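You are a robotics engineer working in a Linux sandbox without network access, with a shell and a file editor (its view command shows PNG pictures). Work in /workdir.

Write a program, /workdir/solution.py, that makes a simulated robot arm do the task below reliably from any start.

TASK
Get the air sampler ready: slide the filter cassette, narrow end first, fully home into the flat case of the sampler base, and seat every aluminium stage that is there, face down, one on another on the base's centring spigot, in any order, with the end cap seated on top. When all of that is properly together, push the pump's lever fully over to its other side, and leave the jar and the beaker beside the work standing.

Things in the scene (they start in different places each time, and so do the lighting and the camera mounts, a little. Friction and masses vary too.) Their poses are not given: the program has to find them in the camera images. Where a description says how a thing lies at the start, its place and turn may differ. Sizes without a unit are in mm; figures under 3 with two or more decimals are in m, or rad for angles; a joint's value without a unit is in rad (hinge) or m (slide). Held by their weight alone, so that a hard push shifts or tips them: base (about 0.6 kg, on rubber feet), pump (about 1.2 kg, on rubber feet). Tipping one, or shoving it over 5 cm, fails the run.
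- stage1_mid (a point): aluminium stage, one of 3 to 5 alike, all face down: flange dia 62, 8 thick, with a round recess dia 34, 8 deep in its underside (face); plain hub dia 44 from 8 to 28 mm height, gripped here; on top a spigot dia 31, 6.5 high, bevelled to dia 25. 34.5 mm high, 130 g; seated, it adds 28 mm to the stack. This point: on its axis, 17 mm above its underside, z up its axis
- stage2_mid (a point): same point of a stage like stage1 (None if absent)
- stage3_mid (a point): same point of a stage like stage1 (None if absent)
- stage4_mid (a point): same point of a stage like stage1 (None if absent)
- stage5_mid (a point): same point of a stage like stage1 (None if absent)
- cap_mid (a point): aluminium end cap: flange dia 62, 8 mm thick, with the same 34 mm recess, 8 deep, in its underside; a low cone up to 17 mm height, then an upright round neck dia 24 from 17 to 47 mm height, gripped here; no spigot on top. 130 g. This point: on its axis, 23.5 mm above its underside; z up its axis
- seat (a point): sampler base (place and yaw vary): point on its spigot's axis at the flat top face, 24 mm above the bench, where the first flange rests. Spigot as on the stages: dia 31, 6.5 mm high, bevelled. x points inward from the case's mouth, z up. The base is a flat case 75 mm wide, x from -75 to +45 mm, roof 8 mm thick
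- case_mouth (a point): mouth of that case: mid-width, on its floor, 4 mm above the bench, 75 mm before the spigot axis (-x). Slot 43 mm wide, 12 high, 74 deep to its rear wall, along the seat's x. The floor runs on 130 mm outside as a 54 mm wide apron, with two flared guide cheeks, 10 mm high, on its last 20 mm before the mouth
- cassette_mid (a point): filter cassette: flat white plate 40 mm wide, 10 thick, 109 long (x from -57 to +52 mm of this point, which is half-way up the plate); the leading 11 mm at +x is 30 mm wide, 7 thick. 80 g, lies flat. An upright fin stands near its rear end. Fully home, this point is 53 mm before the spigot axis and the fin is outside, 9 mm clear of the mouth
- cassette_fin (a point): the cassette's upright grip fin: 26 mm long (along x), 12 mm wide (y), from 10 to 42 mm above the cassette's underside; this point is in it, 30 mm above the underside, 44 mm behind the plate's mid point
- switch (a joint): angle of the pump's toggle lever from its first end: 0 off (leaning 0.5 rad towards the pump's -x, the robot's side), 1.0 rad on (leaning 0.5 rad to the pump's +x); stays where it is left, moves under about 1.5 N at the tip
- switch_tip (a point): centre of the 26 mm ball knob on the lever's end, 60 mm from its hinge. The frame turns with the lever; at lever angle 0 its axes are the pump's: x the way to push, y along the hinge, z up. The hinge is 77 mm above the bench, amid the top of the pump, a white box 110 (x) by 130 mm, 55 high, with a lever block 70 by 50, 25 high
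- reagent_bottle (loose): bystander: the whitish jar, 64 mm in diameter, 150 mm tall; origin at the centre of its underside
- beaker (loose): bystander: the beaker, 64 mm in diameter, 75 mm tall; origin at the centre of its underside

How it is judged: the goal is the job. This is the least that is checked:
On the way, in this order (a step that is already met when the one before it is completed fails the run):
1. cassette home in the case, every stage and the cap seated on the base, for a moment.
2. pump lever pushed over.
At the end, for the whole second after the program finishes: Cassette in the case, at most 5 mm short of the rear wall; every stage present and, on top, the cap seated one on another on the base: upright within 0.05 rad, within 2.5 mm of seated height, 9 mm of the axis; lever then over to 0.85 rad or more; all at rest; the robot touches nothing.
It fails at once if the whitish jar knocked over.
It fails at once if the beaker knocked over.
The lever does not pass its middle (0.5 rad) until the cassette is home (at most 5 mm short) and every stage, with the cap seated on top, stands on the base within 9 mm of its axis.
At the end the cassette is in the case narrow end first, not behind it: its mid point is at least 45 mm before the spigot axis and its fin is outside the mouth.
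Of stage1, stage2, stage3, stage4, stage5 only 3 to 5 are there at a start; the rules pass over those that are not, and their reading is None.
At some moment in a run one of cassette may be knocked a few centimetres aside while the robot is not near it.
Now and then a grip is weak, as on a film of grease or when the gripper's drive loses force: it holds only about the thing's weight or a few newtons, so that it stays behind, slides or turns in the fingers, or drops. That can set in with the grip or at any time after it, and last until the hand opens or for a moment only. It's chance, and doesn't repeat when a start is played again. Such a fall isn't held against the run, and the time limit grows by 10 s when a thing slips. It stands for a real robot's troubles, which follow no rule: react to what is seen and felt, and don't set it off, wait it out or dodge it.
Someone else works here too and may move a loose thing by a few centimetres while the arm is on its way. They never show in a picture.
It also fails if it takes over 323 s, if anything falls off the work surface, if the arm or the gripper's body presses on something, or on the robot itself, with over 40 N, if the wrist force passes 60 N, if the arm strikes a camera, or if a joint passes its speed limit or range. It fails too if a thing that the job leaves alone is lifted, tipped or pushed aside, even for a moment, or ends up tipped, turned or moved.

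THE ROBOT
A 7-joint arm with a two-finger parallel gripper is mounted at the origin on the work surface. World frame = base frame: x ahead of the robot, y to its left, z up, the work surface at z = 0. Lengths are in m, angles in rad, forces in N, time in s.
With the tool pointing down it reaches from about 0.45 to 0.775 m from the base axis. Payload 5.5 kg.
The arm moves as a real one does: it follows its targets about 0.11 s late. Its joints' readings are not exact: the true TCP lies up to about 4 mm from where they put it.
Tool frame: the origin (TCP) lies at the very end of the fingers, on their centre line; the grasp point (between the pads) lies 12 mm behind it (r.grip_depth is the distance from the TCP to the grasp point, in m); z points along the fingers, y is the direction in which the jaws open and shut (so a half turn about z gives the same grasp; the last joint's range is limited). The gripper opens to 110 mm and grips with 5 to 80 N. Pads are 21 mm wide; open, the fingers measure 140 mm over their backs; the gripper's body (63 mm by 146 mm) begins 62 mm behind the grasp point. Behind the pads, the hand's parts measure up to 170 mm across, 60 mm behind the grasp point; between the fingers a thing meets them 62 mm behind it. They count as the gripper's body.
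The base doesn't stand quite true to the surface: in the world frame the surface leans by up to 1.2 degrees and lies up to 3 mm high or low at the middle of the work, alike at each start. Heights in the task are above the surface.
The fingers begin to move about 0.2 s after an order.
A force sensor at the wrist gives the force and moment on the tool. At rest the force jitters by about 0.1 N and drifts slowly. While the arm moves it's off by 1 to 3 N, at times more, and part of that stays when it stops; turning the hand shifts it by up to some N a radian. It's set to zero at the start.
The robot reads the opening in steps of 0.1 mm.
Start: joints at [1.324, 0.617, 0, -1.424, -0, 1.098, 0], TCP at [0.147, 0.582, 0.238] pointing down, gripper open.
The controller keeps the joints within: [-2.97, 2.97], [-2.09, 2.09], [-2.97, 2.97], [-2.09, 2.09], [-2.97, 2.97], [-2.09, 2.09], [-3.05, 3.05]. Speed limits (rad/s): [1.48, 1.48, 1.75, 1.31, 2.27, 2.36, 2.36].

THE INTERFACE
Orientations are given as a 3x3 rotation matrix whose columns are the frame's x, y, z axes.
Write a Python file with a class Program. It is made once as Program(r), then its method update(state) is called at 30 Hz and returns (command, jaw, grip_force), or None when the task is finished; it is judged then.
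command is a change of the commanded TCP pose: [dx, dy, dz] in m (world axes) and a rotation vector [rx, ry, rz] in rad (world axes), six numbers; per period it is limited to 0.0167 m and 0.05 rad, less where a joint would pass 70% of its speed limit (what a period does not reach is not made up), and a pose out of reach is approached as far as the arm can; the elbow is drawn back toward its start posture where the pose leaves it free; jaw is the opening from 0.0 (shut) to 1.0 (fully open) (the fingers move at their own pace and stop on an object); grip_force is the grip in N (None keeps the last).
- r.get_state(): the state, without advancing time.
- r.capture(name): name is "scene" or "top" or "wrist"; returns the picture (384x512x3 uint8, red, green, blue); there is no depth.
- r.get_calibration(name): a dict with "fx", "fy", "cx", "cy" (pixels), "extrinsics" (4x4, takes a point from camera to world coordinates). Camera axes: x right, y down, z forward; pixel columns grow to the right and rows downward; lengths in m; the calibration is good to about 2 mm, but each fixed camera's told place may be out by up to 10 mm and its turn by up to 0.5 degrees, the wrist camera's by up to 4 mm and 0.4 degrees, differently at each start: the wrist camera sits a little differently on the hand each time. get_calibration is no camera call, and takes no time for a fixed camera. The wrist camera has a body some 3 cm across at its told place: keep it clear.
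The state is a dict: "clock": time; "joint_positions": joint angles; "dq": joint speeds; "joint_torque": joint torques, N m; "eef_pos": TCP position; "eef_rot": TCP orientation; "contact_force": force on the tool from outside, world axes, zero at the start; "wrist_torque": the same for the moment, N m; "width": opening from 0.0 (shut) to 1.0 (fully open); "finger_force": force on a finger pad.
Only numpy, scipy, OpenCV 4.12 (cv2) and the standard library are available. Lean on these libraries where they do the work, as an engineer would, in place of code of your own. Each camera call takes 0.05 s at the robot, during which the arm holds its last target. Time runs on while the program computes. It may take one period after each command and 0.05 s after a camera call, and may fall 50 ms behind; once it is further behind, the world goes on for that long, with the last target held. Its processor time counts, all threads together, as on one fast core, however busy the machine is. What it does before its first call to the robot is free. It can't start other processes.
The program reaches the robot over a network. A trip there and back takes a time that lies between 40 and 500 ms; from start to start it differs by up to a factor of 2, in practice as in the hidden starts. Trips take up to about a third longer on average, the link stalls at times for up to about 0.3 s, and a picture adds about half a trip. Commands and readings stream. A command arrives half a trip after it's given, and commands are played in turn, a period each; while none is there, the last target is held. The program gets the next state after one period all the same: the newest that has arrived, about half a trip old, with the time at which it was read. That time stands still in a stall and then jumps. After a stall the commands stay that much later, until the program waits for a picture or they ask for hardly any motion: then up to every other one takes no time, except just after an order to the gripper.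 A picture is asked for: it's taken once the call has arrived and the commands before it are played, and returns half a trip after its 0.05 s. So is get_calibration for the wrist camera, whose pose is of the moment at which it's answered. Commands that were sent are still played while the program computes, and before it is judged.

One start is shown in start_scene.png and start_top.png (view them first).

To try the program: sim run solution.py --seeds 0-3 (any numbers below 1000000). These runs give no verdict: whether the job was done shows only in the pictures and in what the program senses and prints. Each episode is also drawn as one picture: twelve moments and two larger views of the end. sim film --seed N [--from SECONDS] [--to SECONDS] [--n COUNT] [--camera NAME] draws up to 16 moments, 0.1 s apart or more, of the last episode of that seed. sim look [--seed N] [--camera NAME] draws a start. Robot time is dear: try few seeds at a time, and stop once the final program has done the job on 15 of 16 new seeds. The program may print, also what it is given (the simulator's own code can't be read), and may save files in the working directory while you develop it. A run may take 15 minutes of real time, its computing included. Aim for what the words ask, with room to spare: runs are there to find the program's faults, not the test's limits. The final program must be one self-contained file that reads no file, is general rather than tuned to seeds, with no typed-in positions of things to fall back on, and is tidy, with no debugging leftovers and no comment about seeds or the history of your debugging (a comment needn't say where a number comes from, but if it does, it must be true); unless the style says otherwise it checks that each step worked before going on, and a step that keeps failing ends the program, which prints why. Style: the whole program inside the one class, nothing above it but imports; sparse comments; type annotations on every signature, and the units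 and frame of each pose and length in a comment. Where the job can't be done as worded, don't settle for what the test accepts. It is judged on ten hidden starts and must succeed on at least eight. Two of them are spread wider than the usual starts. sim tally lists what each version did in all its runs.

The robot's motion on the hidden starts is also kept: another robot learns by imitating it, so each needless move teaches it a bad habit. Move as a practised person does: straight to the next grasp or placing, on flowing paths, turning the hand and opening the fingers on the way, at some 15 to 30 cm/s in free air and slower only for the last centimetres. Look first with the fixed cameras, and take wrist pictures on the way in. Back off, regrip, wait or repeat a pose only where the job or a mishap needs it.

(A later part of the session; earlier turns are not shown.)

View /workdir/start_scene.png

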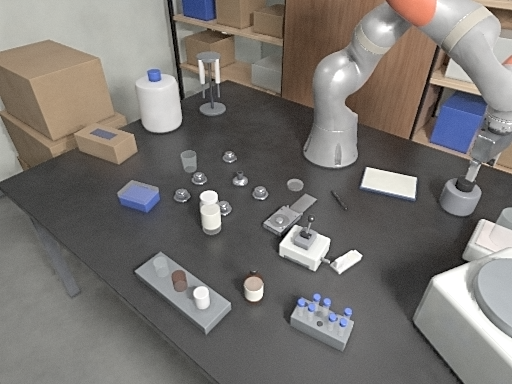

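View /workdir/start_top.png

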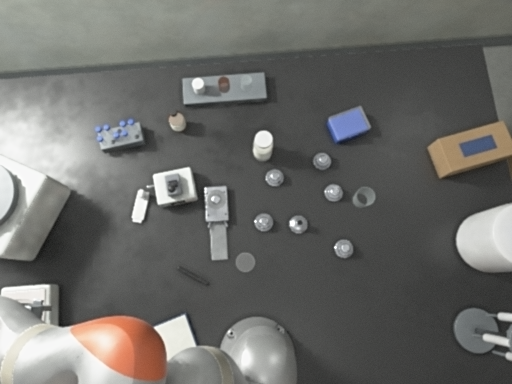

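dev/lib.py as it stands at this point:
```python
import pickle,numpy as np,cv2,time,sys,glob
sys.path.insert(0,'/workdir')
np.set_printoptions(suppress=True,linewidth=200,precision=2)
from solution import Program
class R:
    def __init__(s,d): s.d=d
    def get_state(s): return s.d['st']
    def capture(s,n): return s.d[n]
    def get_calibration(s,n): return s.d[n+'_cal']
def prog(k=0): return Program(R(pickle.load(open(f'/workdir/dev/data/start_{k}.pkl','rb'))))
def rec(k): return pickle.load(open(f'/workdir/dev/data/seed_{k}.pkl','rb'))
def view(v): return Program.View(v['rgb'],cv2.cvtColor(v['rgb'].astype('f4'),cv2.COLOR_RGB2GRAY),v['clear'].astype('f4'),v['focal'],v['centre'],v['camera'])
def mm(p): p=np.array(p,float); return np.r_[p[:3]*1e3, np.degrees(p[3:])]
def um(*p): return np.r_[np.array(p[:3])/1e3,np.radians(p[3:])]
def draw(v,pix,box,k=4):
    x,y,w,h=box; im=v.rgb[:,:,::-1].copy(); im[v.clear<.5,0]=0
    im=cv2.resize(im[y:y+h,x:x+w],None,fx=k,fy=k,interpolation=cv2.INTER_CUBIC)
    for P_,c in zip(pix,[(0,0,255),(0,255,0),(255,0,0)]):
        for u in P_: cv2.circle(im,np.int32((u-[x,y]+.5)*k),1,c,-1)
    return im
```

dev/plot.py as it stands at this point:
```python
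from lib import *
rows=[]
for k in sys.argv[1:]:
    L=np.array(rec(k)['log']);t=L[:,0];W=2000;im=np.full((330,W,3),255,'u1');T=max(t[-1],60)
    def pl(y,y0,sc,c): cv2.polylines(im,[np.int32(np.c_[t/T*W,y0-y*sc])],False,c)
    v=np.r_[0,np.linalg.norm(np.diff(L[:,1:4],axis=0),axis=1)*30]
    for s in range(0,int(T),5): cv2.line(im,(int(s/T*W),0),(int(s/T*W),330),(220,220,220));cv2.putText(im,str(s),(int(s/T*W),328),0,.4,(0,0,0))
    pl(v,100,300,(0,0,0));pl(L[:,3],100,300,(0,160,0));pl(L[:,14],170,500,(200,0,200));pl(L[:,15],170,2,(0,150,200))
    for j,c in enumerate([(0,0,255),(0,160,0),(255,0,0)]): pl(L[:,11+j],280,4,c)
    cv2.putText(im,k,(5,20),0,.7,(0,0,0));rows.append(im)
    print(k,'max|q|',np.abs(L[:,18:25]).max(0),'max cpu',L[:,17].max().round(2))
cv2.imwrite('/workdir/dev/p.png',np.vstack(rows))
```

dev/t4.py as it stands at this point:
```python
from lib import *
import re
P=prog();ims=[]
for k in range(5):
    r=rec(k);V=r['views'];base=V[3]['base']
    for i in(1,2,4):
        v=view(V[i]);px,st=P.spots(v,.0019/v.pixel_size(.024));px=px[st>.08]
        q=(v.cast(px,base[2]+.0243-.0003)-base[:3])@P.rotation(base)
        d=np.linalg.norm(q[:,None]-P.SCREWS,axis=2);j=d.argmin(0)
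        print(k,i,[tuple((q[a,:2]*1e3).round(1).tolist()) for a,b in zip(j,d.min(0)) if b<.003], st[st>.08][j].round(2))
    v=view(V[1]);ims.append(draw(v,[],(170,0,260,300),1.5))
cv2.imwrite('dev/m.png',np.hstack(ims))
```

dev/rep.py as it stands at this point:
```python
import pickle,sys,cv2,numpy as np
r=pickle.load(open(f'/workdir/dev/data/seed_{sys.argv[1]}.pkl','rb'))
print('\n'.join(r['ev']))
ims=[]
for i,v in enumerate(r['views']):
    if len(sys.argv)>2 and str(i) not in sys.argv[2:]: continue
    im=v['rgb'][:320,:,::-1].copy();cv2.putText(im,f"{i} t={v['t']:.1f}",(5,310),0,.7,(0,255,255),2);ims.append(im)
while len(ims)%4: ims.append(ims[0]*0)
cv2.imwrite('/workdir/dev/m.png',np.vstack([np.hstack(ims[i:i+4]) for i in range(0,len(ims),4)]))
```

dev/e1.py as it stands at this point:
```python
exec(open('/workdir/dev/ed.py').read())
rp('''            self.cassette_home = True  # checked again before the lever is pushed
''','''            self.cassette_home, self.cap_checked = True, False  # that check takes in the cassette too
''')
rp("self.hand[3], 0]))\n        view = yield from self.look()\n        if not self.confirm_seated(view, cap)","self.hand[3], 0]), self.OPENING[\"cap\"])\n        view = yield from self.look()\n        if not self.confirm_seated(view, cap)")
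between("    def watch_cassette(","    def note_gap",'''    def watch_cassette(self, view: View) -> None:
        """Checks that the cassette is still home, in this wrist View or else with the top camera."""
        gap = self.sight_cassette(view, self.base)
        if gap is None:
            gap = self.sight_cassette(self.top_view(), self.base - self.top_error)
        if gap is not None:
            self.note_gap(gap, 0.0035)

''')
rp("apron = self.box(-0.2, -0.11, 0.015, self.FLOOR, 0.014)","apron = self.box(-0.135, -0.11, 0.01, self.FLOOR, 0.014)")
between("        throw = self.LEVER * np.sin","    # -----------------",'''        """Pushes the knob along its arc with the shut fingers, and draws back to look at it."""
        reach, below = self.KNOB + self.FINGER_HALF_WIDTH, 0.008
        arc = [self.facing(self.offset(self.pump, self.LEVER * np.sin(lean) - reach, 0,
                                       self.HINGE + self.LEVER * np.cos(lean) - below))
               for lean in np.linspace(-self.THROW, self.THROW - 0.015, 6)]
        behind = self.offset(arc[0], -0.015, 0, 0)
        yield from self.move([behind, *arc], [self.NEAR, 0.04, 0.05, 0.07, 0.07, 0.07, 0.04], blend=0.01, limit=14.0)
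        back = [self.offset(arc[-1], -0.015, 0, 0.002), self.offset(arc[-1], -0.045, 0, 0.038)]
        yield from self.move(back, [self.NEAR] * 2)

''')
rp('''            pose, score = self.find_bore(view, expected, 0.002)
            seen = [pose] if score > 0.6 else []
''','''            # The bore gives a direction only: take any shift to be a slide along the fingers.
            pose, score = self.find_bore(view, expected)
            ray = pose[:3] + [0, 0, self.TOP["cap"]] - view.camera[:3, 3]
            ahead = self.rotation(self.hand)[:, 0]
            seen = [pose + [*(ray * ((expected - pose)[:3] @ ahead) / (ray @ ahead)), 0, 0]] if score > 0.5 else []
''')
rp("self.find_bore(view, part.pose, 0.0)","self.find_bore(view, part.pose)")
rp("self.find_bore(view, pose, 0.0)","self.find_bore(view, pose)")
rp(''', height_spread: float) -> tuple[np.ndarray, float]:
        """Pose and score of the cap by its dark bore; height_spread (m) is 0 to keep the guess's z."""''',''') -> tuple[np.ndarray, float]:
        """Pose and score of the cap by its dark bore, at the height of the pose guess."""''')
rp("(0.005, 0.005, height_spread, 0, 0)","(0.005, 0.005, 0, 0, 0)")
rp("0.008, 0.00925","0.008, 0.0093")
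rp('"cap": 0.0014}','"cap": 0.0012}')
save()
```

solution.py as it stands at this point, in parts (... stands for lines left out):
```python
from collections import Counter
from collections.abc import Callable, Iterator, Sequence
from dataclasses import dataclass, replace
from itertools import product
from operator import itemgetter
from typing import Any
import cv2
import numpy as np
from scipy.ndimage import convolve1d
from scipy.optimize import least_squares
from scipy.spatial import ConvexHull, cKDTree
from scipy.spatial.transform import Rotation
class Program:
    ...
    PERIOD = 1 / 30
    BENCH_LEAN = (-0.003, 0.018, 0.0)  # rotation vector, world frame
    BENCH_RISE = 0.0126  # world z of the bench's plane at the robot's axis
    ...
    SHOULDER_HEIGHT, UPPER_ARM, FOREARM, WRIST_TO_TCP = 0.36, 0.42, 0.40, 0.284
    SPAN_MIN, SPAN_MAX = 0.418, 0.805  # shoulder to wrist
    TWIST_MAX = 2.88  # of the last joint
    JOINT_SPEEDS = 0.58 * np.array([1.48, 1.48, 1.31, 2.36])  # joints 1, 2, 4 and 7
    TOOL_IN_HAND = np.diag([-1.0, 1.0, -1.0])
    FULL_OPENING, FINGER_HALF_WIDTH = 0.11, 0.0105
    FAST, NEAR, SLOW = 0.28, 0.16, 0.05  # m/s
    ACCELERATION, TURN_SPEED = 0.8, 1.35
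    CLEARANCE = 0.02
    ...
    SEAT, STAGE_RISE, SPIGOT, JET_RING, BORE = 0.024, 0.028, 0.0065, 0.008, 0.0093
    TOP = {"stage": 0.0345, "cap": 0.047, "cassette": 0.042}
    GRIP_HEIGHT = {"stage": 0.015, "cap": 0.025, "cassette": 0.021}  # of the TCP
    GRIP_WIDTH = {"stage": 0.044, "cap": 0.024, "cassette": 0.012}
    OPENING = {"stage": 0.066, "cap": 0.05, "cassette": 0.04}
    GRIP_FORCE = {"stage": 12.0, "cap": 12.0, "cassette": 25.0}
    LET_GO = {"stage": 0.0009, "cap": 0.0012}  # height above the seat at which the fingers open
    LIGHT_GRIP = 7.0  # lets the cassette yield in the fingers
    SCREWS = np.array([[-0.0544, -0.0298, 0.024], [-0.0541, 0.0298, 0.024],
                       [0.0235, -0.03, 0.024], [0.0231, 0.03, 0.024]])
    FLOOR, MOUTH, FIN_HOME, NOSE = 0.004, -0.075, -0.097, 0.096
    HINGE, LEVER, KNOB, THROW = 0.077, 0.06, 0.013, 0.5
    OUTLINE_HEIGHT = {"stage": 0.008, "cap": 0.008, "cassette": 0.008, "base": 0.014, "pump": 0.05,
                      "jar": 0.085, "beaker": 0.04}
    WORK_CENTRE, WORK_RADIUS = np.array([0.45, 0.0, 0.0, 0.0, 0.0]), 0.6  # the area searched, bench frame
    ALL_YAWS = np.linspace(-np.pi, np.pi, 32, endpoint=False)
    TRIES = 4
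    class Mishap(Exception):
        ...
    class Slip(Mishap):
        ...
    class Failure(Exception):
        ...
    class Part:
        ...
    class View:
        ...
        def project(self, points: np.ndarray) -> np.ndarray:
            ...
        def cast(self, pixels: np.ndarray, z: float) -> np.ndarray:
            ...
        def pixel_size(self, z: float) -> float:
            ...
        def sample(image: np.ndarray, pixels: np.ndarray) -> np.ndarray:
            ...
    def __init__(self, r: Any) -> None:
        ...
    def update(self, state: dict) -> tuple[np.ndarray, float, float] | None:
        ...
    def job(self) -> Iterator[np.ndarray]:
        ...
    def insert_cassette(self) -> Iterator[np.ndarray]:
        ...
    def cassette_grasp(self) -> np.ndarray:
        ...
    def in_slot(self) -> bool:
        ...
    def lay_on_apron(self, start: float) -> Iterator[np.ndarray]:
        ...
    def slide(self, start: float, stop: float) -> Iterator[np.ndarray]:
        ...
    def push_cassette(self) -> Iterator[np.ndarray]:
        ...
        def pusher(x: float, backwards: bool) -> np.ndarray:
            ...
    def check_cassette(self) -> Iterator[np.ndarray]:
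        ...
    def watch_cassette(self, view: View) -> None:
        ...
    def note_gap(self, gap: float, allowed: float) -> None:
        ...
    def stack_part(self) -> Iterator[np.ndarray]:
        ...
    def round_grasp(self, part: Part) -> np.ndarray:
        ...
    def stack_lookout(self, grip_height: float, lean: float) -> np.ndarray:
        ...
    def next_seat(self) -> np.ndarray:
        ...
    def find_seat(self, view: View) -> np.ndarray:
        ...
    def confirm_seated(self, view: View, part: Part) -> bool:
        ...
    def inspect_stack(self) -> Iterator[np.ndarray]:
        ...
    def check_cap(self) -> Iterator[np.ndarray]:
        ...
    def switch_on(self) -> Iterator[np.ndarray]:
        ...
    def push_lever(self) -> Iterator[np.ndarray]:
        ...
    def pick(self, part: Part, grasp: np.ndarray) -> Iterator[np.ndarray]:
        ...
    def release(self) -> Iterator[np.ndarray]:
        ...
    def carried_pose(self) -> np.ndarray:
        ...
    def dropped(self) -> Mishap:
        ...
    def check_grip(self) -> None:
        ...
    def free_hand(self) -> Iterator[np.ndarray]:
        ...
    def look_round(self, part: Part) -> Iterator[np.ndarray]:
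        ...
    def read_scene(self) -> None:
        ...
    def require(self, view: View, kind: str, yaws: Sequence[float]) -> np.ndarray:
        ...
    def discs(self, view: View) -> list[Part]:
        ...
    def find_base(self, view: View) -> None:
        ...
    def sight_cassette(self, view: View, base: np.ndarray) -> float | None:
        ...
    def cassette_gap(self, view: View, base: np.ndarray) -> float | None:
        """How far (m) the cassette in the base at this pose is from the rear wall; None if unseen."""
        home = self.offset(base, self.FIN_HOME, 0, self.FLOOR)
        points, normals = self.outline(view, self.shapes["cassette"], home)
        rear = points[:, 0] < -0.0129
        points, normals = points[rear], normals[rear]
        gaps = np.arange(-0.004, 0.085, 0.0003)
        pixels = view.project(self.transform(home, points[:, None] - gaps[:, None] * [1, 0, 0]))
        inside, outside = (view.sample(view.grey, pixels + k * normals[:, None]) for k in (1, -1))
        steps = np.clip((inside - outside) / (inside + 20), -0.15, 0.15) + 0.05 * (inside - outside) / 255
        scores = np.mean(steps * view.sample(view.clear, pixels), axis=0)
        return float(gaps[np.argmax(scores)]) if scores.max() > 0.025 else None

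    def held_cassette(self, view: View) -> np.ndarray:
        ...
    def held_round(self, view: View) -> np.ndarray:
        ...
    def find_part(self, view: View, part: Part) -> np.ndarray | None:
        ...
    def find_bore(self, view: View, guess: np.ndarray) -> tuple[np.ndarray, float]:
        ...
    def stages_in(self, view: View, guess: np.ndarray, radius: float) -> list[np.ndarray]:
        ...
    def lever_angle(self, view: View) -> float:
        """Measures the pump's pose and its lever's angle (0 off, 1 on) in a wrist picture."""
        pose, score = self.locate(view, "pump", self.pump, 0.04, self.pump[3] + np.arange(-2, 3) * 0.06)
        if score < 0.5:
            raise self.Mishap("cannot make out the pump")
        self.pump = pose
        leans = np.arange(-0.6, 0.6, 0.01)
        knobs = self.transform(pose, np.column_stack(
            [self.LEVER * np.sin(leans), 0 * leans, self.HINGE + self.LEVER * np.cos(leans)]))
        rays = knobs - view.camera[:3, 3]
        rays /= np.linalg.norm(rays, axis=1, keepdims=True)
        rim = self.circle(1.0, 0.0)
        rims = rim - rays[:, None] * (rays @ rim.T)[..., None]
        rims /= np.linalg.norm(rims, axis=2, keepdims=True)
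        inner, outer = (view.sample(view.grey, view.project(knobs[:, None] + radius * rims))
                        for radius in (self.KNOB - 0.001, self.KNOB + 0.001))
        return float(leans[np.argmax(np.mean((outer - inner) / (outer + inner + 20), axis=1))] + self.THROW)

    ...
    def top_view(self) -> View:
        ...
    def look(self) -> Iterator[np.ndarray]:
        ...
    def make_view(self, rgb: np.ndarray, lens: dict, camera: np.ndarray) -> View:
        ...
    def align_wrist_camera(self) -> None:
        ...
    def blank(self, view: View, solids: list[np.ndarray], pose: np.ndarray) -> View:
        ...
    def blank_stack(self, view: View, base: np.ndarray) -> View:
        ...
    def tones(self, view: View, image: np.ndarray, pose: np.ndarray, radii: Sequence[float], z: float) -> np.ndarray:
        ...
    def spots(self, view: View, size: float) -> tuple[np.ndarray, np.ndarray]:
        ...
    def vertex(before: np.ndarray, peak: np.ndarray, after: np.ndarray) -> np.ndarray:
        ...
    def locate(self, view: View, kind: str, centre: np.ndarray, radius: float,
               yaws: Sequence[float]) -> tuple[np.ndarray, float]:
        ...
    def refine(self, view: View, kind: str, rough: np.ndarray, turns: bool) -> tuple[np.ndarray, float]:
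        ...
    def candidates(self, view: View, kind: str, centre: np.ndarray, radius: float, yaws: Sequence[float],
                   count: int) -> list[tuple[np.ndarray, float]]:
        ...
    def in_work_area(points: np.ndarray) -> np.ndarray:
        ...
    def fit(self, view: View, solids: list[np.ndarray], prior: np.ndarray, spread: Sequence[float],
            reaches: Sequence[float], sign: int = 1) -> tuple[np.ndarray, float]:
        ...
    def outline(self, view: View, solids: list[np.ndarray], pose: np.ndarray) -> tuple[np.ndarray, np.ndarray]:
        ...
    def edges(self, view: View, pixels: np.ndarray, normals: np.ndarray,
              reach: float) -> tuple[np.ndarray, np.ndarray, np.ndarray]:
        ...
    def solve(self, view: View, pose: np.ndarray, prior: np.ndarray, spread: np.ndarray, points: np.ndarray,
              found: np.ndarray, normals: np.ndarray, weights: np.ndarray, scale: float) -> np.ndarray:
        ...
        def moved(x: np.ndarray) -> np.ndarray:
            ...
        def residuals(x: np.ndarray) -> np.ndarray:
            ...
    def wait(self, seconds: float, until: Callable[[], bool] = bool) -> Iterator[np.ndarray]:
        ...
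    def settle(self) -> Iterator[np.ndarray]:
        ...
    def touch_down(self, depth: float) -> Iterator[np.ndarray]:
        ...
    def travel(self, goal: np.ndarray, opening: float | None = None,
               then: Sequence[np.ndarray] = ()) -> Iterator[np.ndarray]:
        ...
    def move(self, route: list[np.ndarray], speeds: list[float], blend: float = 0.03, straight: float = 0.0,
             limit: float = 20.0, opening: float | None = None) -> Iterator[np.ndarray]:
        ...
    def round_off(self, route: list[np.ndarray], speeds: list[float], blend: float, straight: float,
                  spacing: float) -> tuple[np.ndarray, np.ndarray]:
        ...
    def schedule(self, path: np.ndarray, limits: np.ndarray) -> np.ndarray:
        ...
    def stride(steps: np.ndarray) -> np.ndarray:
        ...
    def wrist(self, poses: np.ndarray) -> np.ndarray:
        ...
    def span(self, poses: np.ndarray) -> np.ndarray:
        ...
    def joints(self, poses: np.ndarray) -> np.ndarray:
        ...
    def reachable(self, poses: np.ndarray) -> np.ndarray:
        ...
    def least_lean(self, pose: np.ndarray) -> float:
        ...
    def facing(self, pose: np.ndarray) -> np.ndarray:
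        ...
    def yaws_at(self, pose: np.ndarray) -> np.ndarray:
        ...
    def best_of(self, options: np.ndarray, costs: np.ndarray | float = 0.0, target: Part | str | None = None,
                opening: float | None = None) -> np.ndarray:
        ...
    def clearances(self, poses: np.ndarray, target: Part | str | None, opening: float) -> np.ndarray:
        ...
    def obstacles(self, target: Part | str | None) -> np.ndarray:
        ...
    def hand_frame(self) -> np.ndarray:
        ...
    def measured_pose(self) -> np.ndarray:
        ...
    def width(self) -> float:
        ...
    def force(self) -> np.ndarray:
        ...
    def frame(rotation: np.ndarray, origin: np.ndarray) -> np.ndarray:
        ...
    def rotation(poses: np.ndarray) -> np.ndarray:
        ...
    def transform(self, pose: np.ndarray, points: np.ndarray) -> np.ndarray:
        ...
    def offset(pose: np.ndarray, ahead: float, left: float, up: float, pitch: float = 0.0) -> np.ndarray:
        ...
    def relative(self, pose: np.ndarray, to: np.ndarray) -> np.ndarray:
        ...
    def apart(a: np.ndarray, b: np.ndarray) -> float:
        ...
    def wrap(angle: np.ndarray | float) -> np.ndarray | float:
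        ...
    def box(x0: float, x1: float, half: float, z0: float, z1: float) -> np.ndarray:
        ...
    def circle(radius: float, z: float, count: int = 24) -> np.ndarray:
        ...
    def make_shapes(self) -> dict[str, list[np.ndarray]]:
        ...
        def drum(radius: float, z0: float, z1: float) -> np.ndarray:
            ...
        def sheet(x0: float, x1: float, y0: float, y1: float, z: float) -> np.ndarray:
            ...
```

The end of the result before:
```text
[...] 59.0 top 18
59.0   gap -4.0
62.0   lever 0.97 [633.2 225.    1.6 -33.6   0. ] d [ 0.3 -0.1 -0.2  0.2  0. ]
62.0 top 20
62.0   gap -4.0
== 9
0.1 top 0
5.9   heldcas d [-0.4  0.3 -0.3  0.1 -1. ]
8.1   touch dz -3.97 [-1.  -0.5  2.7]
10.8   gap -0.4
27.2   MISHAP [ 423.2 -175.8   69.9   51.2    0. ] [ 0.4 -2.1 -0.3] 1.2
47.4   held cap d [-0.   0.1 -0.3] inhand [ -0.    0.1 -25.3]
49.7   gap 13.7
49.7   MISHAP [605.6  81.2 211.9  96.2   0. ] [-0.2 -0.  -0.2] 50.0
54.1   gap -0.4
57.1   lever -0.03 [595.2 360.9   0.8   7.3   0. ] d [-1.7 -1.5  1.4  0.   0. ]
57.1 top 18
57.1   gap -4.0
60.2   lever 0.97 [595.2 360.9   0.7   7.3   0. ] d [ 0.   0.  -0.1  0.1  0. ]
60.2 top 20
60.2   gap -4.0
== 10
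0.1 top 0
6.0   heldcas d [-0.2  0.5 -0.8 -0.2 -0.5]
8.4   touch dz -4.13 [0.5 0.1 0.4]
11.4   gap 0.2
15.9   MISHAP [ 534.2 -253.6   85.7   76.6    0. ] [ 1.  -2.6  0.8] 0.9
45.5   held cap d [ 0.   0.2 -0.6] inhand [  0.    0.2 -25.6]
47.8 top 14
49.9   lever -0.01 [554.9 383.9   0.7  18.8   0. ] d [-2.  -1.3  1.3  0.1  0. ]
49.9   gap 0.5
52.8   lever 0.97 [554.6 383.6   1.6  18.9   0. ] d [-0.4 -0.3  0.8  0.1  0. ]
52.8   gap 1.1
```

```bash
cd /workdir; python3 dev/rep.py 8 | sed -n '1,16p;34,62p'; for s in 6 9 10; do python3 dev/rep.py $s | sed -n '6,20p'; done; cat > dev/pick.py <<'E'
from lib import *
ims=[]
for a in sys.argv[1:]:
    k,i=a.split(':');v=rec(k)['views'][int(i)];im=v['rgb'][:320,:,::-1].copy()
    if 'top' in v:
        u=view(v).project(v['base'][:3]+[-.05,0,0]).astype(int);im=cv2.resize(v['rgb'][u[1]-50:u[1]+50,u[0]-80:u[0]+80,::-1],(512,320),interpolation=cv2.INTER_CUBIC)
    cv2.putText(im,f"{a} t={v['t']:.1f}",(5,310),0,.7,(0,255,255),2);ims.append(im)
while len(ims)%4: ims.append(ims[0]*0)
cv2.imwrite('/workdir/dev/m.png',np.vstack([np.hstack(ims[i:i+4]) for i in range(0,len(ims),4)]))
E
python3 dev/pick.py 5:14 5:16 5:17 10:13 8:10 8:11 8:12 8:18 9:18 6:18 8:2 10:2; python3 dev/plot.py 5 8 9 10
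```

View /workdir/dev/m.png

View /workdir/dev/p.png

```text
0.1 top 0
0.1   locate base [627.5  21.9  -0.    6.1   0. ] 0.93
0.1   locate pump [633.1 222.8  -0.2 -33.    0. ] 0.86
0.1   locate cassette [469.6 264.3   0.   22.    0. ] 0.97
0.1   locate jar [705.8 -94.3  -0.  -23.6   0. ] 0.89
3.6 look 1 [469.6 264.3  96.   22.    0. ] lag [-0. -0. -0.]
3.6   locate cassette [479.4 280.8   0.6  21.    0. ] 0.93
5.0   picked [479.4 280.8  21.6  21.    0. ] 11.9
6.8 look 2 [453.8  75.9  85.    6.1   0. ] lag [-0.1  0.  -0. ]
6.8   heldcas d [-0.   0.1 -0.9 -0.1 -0.5]
6.8   locate base [628.7  26.9   2.2   6.2   0. ] 0.82
6.8   base [628.7  26.1   1.9   6.2   0. ] d [1.2 4.2 1.9 0.2 0. ]
9.1   touch dz -4.13 [-0.   1.1  1.2]
10.4   release [532.3  15.5  25.2   6.3   0. ] F [ 0.4  1.3 -0.8]
12.0 look 3 [542.2  16.7  96.9   6.2   0. ] lag [ 0. -0. -0.]
12.0   base [628.7  26.5   1.3   6.2   0. ] d [ 0.1  0.3 -0.7 -0.   0. ]
29.0   picked [ 538.1 -355.7   16.3   51.2    0. ] 43.5
31.1 look 9 [606.  -27.6 135.8  66.2   0. ] lag [-0.  -0.  -0.1]
31.1   held stage d [ 0.1  0.  -0.4] inhand [  0.1   0.  -15.4]
31.1   seated True [0.4 0.2] axis [1.2 0.3] [array([0.4, 0.2, 0.1])]
32.2   release [630.5  27.4  97.1  66.2   0. ] F [-0.1  0.2 -1.7]
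35.1 look 10 [ 445.4 -367.7   80.    66.2    0. ] lag [-0.  0. -0.]
35.1   part stage (array([ 444.4, -365.9,    0.6]), 'd', array([-1. ,  1.8,  0.6]))
36.4   picked [ 444.4 -365.9   15.6   66.2    0. ] 43.5
37.6   MISHAP [ 540.  -166.2  115.3   66.2    0. ] [-1.4  0.6 -0.8] 29.4
37.6   release [ 540.  -166.2  115.3   66.2    0. ] F [-1.4  0.6 -0.8]
38.8 look 11 [ 514.8 -219.    80.    66.2    0. ] lag [-0.  0.  0.]
38.8   part stage (array([ 547.1, -175.2,   22.3]), 'd', array([32.3, 43.7, 22.3]))
41.7   MISHAP [ 547.1 -175.2   37.3   66.2    0. ] [0.  0.2 0.1] 55.9
41.7   release [ 547.1 -175.2   37.3   66.2    0. ] F [0.  0.2 0.1]
42.7 look 12 [ 547.1 -175.2  102.3   66.2    0. ] lag [ 0.1 -0.  -0.1]
42.7   part stage (array([ 551.4, -141.7,    1.2]), 'd', array([  4.4,  33.6, -21.1]))
44.2   picked [ 551.4 -141.7   16.2   66.2    0. ] 43.5
45.8 look 13 [606.4 -27.4 163.8  66.2   0. ] lag [-0.  -0.1 -0.1]
45.8   held stage d [ 0.2 -0.  -0.2] inhand [  0.2  -0.  -15.2]
45.8   seated True [ 0.4 -0.1] axis [1.6 0.2] [array([0.3, 0. , 1.3])]
46.9   release [630.8  27.2 125.   66.2   0. ] F [-0.3  0.1 -1.6]
50.3 look 14 [ 523.9 -484.4   90.    66.2    0. ] lag [-0.  0. -0.]
50.3   part cap (array([ 522.3, -481.3,    1.9]), 'd', array([-1.6,  3. ,  1.9]))
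51.5   picked [ 522.3 -481.3   26.9   66.2    0. ] 23.6
54.2 look 15 [606.7 -27.5 201.8  66.2   0. ] lag [-0.  -0.1 -0.1]
54.2   held cap d [ 0.   0.  -0.9] inhand [  0.    0.  -25.9]
54.2   seated True [0.3 0.2] axis [1.9 0.5] [array([0.3, 0.3, 0.9])]
55.3   release [631.2  27.7 163.9  66.2   0. ] F [ 0.   0.3 -1.4]
56.7 look 16 [631.2  27.7 211.8  66.2   0. ] lag [-0.  0. -0.]
3.2 look 1 [412.8 306.1  95.9  35.5   6.3] lag [-0. -0. -0.]
3.2   locate cassette [403.7 297.2   0.4  34.8   0. ] 0.91
4.5   picked [403.7 297.2  21.4  34.8   6.3] 11.9
6.4 look 2 [410.7   8.5  84.7  -2.8   6.3] lag [-0.  0. -0.]
6.4   heldcas d [-0.   0.5 -0.9 -0.1 -0.2]
6.4   locate base [561.5 -71.8   0.6  -3.2   0. ] 0.79
6.4   base [561.9 -72.1   0.5  -2.9   0. ] d [ 2.3 -1.2  0.8 -0.1  0. ]
8.4   touch dz -2.97 [-0.4 -0.7  3.1]
9.7   release [464.8 -67.6  24.9  -2.8   6.3] F [ 0.8 -0.6 -0.8]
11.2 look 3 [475.  -67.7  95.5  -2.9   0. ] lag [-0. -0. -0.]
11.2   base [562.  -71.1   0.8  -3.    0. ] d [ 0.1  1.1  0.4 -0.   0. ]
11.2   gap 0.5
13.3 look 4 [ 601.7 -217.7   79.9   87.1    0. ] lag [-0.  0. -0.]
13.3   part stage (array([ 599.3, -217.1,    1.5]), 'd', array([-2.4,  0.7,  1.6]))
14.5   picked [ 599.3 -217.1   16.5   87.1    0. ] 43.5
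3.2 look 1 [427.9 269.9  95.9  -4.5   0. ] lag [-0. -0. -0.]
3.2   locate cassette [438.7 257.5   0.   -5.1   0. ] 0.93
4.7   picked [438.7 257.5  21.   -5.1   0. ] 11.9
5.9 look 2 [441.8 139.   84.9   6.1   0. ] lag [ 0.  0. -0.]
5.9   heldcas d [-0.4  0.3 -0.3  0.1 -1. ]
5.9   locate base [605.8  78.8   0.8   6.2   0. ] 0.83
5.9   base [605.5  78.7   1.9   6.2   0. ] d [-9.9 -6.3  2.   0.1  0. ]
8.1   touch dz -3.97 [-1.  -0.5  2.7]
9.4   release [509.8  68.1  24.7   6.1   0. ] F [-0.6 -0.7 -1.1]
10.8 look 3 [519.   69.3  96.9   6.2   0. ] lag [ 0. -0. -0.]
10.8   base [605.7  78.8   1.5   6.2   0. ] d [ 0.2  0.1 -0.3 -0.   0. ]
10.8   gap -0.4
12.1 look 4 [479.  -89.8  80.    6.2   0. ] lag [ 0. -0.  0.]
12.1   part stage (array([478.5, -89.7,   0.6]), 'd', array([-0.6,  0.1,  0.6]))
13.4   picked [478.5 -89.7  15.6   6.2   0. ] 43.5
3.2 look 1 [404.1 280.   95.9  -8.7   0. ] lag [-0. -0.  0.]
3.2   locate cassette [405.5 273.1  -0.   -8.9   0. ] 0.94
4.6   picked [405.5 273.1  21.   -8.9   0. ] 11.9
6.0 look 2 [503.5 229.2  84.6  -8.5   0. ] lag [-0.1 -0.  -0. ]
6.0   heldcas d [-0.2  0.5 -0.8 -0.2 -0.5]
6.0   locate base [660.7 127.4   1.2  -8.3   0. ] 0.78
6.0   base [660.7 127.    1.4  -8.1   0. ] d [ 2.6 -6.4  1.8  0.4  0. ]
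8.4   touch dz -4.13 [0.5 0.1 0.4]
9.7   release [564.8 140.1  24.6  -7.9   0. ] F [ 0.9 -0.1  0.8]
11.4 look 3 [574.6 139.2  96.4  -8.1   0. ] lag [-0. -0. -0.]
11.4   base [660.6 127.    1.2  -8.2   0. ] d [-0.1 -0.  -0.2 -0.1  0. ]
11.4   gap 0.2
14.1 look 4 [ 556.9 -303.6   79.9   81.9    0. ] lag [-0.  0. -0.]
14.1   part stage (array([ 555.3, -305.6,    0.5]), 'd', array([-1.6, -2.1,  0.7]))
15.3   picked [ 555.3 -305.6   15.5   81.9    0. ] 43.5
5 max|q| [1.32 1.15 0.2  1.94 0.22 1.33 1.47] max cpu 1.4
8 max|q| [1.32 1.14 0.25 2.02 0.21 1.14 1.9 ] max cpu 1.33
9 max|q| [1.32 1.02 0.32 2.01 0.27 1.12 2.82] max cpu 1.11
10 max|q| [1.32 1.05 0.27 1.92 0.26 1.16 2.05] max cpu 0.99
```

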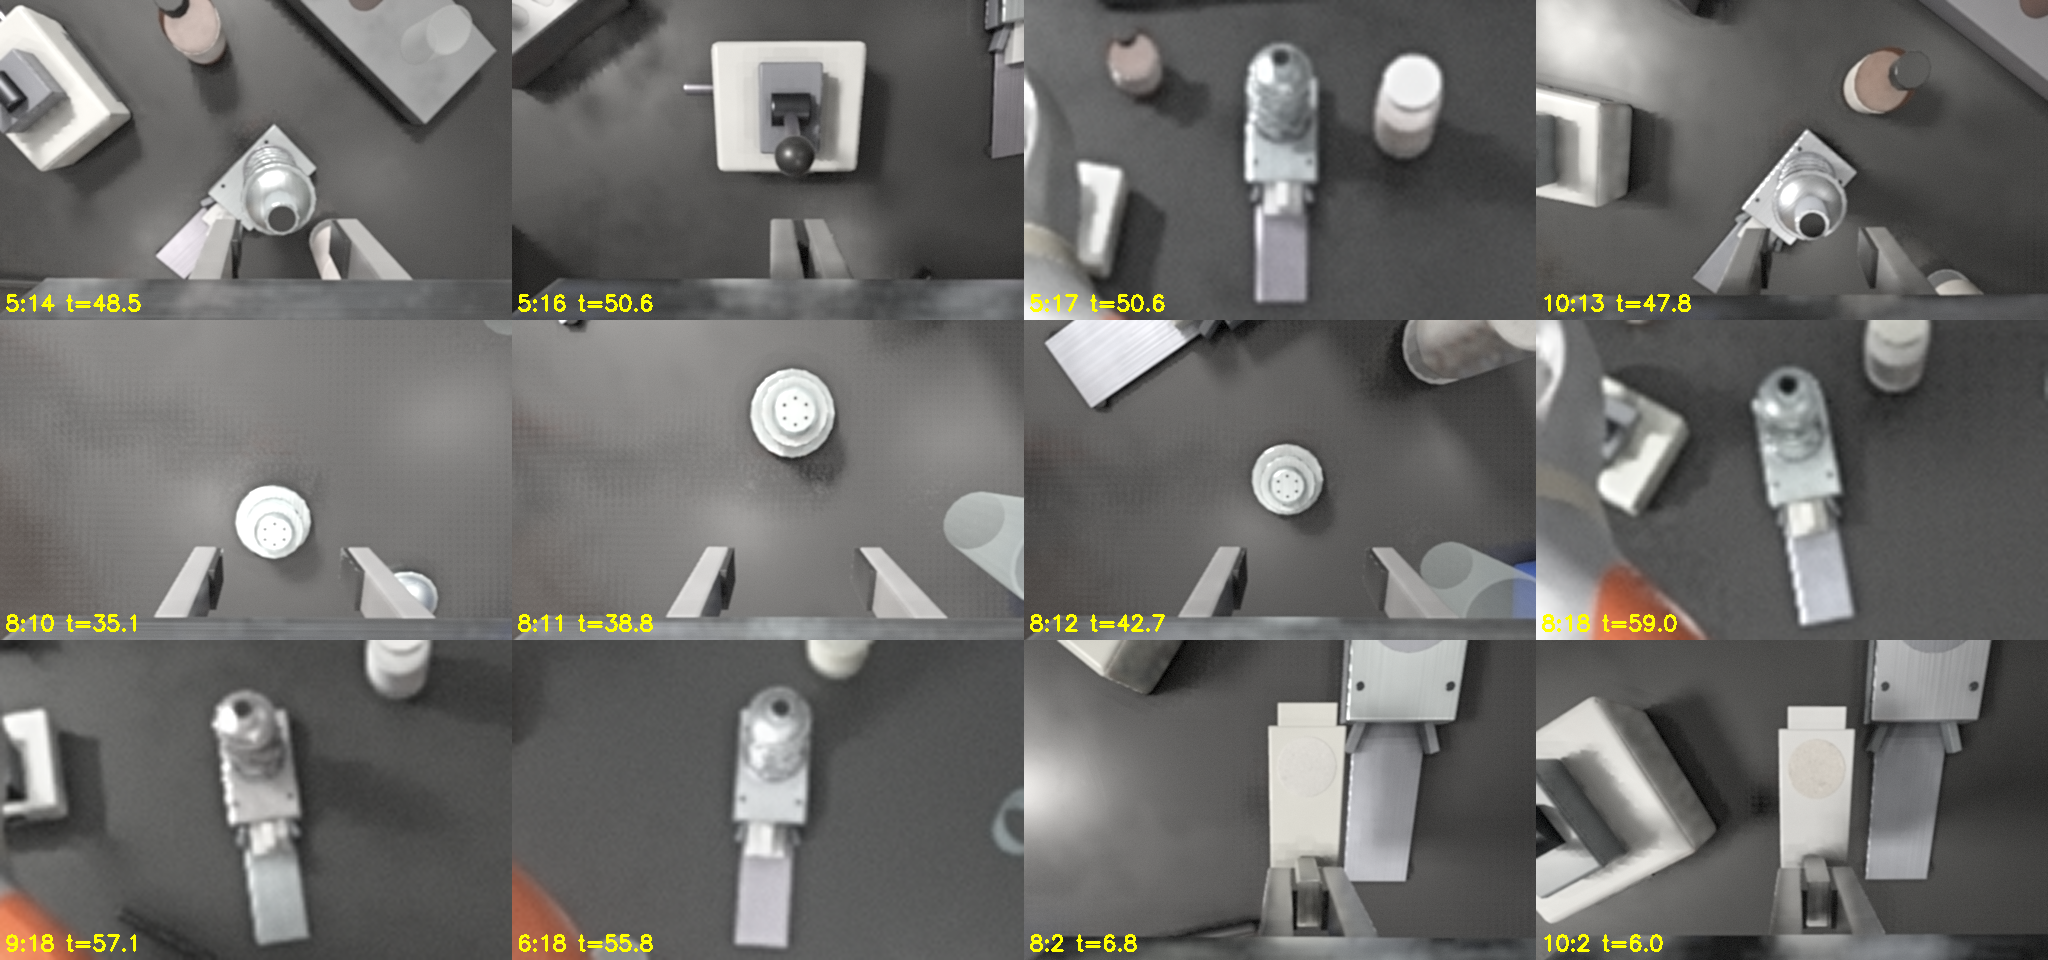

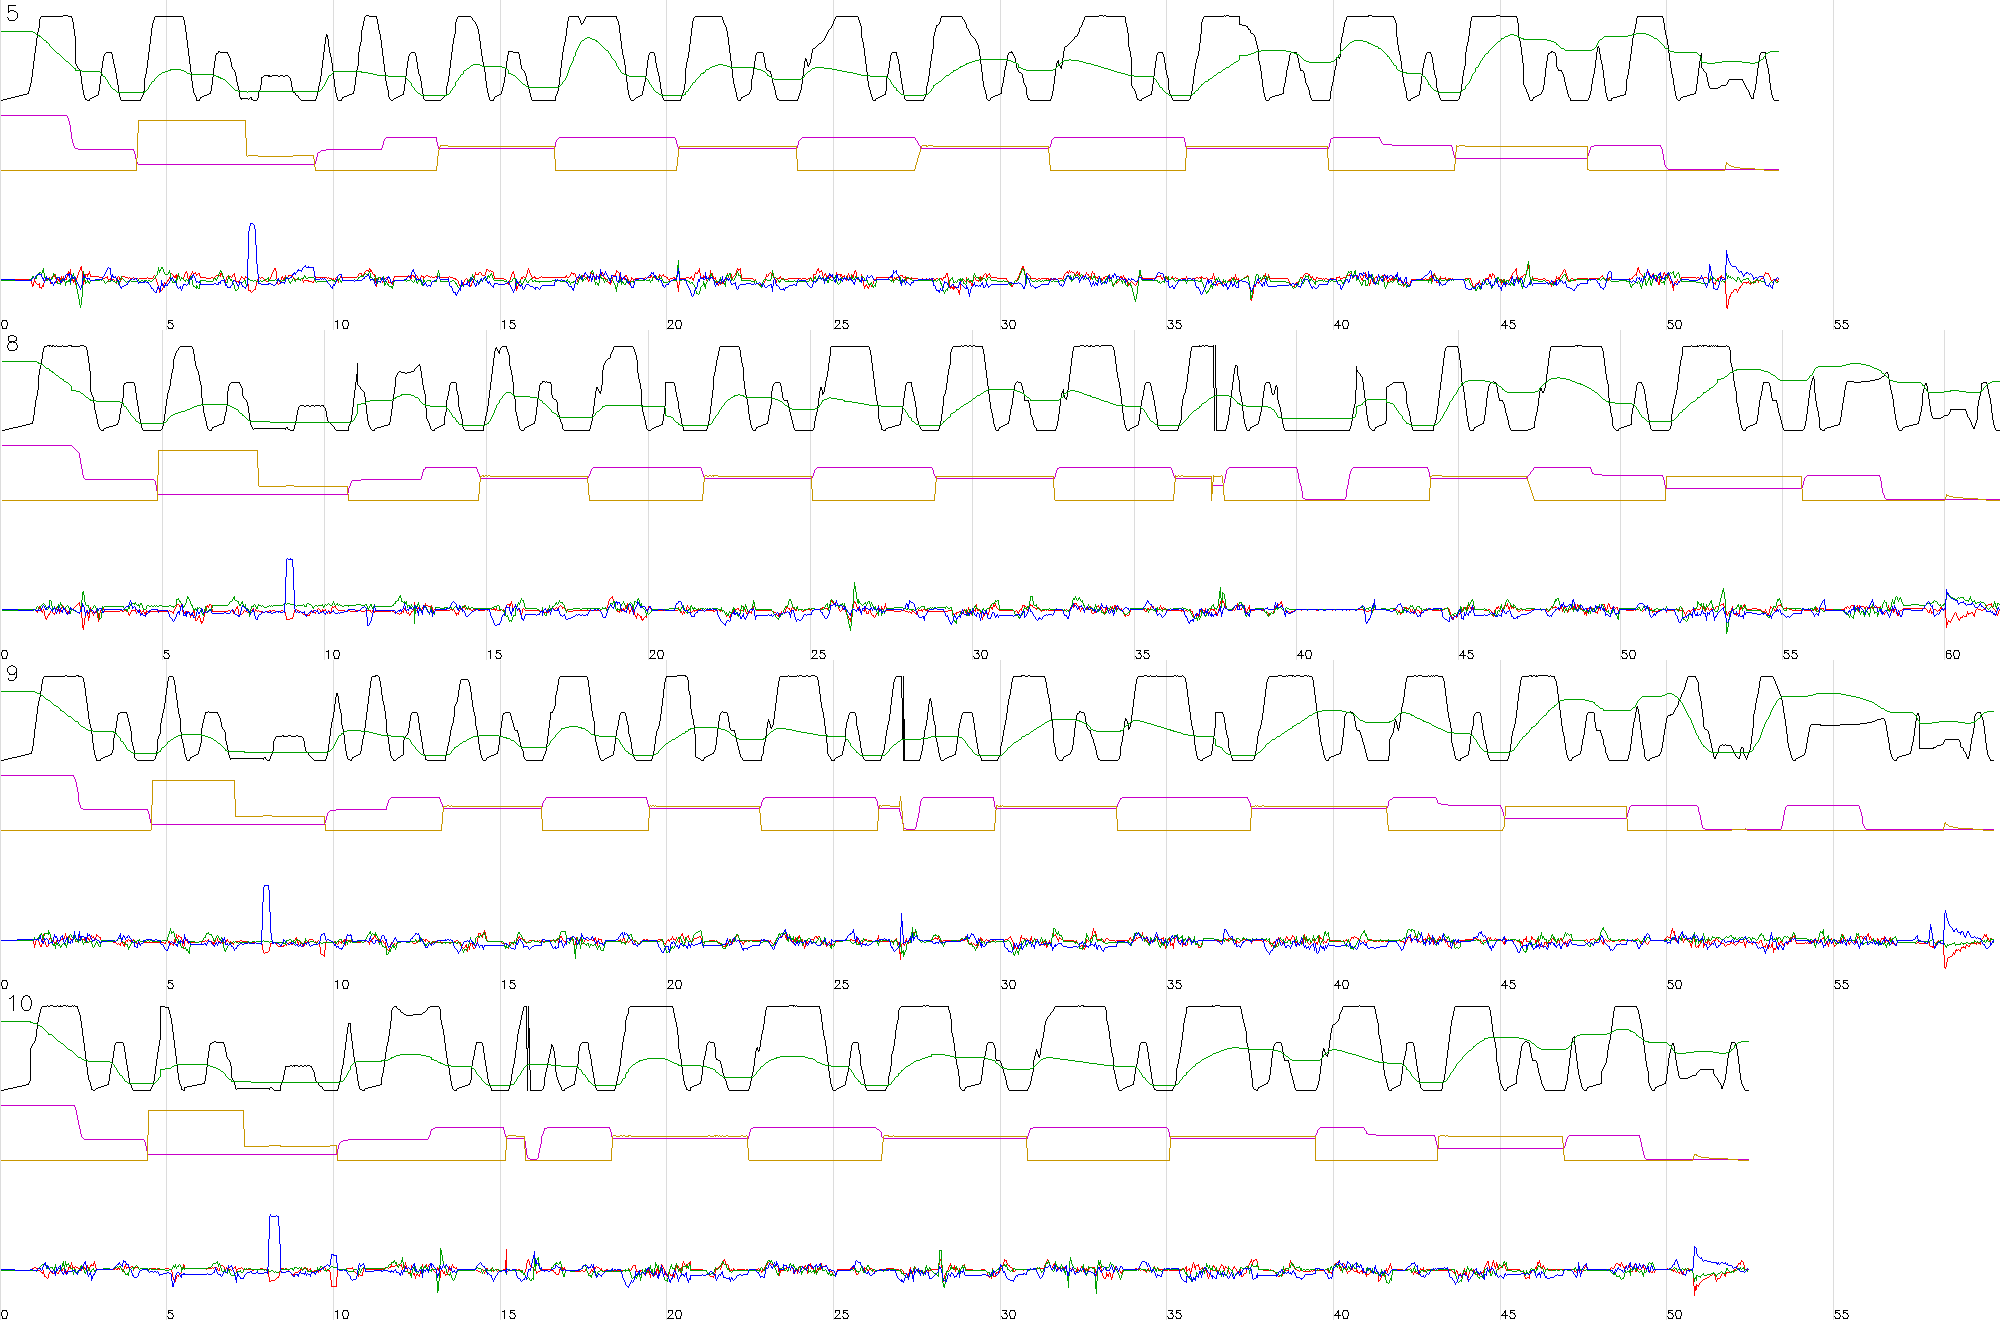

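```bash
cd /workdir; cat > dev/e1.py <<'E'
exec(open('/workdir/dev/ed.py').read())
rp("        return float(leans[np.argmax(np.mean((outer - inner) / (outer + inner + 20), axis=1))] + self.THROW)",
"        support = np.tanh(10 * (outer - inner) / (outer + inner + 20)).mean(axis=1)\n        return float(leans[np.argmax(support)] + self.THROW)")
rp("        points, normals = points[rear], normals[rear]\n        gaps = np.arange(-0.004,","        points, normals = points[rear], normals[rear]\n        points[:, 2] = np.maximum(points[:, 2], 0.008)  # the rear face may be as dark as the apron\n        gaps = np.arange(-0.005,")
save()
E
python3 dev/e1.py; cat > dev/t4.py <<'E'
from lib import *
import re
P=prog();S=[];F=[]
for k in (1,2,3,5,6,7,8,9,10):
    r=rec(k);V=r['views'];ev=r['ev'];out=[]
    for j,e in enumerate(ev):
        m=re.search(r'(look|top) (\d+)',e)
        if m: i=int(m[2]);v=view(V[i])
        if 'lever' in e: P.pump=V[i]['pump'];out.append(('L',round(P.lever_angle(v),2)))
        if m and m[1]=='top' and i>0:
            P.base=V[i]['base'];P.pump=V[i]['pump'];n=sum('held ' in x for x in ev)
            P.stack=[P.Part('stage',P.base+[0,0,.024+.028*q,0,0]) for q in range(n)]
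            g=P.sight_cassette(v,P.base);out.append(('T',g and round(g*1e3,1)))
        if 'part stage (' in e or 'held stage' in e:
            h=V[i]['hand'];g=h-[0,0,.015,0,0] if 'held' in e else np.r_[h[:2],0,0,0]
            px,st=P.spots(v,max(1.,.0007/v.pixel_size(g[2]+.0345)))
            for p in P.stages_in(v,g,.015 if 'held' in e else .15):
                c=v.cast(px,p[2]+.0345);d=np.abs(np.linalg.norm(c[:,:2]-p[:2],axis=1)-.008)
                S.append((k,i,'held' in e,p[2]*1e3,np.sort(st[d<.0015])[::-1][:6].min()))
    print(k,out)
S=np.array(S);print(len(S));print(S[np.argsort(S[:,4])][:14])
E
python3 dev/t4.py
```

```text
1 [('L', 0.0), ('T', None), ('L', 0.97), ('T', None)]
2 [('L', 0.01), ('L', 0.98)]
3 [('L', 0.03), ('T', 0.1), ('L', 0.24), ('T', -0.2), ('L', 0.99), ('T', 0.4)]
5 [('T', None), ('L', 0.46), ('T', -3.2), ('L', 0.98), ('T', -3.2)]
6 [('L', 0.02), ('T', 1.3), ('L', 0.99), ('T', 2.2)]
7 [('L', 0.01), ('L', 0.99)]
8 [('L', 0.01), ('T', -1.1), ('L', 0.99), ('T', -3.2)]
9 [('L', -0.03), ('T', -3.5), ('L', 0.99), ('T', -4.1)]
10 [('T', None), ('L', 0.0), ('L', 0.99)]
158
[[ 5.    6.    0.   42.1   0.02]
 [ 1.    8.    0.   11.6   0.02]
 [ 1.    8.    0.   10.37  0.02]
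 [ 1.    8.    0.   10.32  0.02]
 [ 1.    8.    0.   10.61  0.02]
 [ 1.    8.    0.   10.69  0.02]
 [ 1.    6.    0.   39.88  0.02]
 [ 6.    4.    0.   41.71  0.02]
 [ 1.   14.    0.   16.76  0.02]
 [ 1.   14.    0.   17.03  0.02]
 [ 1.   14.    0.   17.31  0.02]
 [ 1.   14.    0.   17.19  0.02]
 [ 8.   12.    0.   49.66  0.02]
 [ 5.    6.    0.   31.18  0.03]]
```

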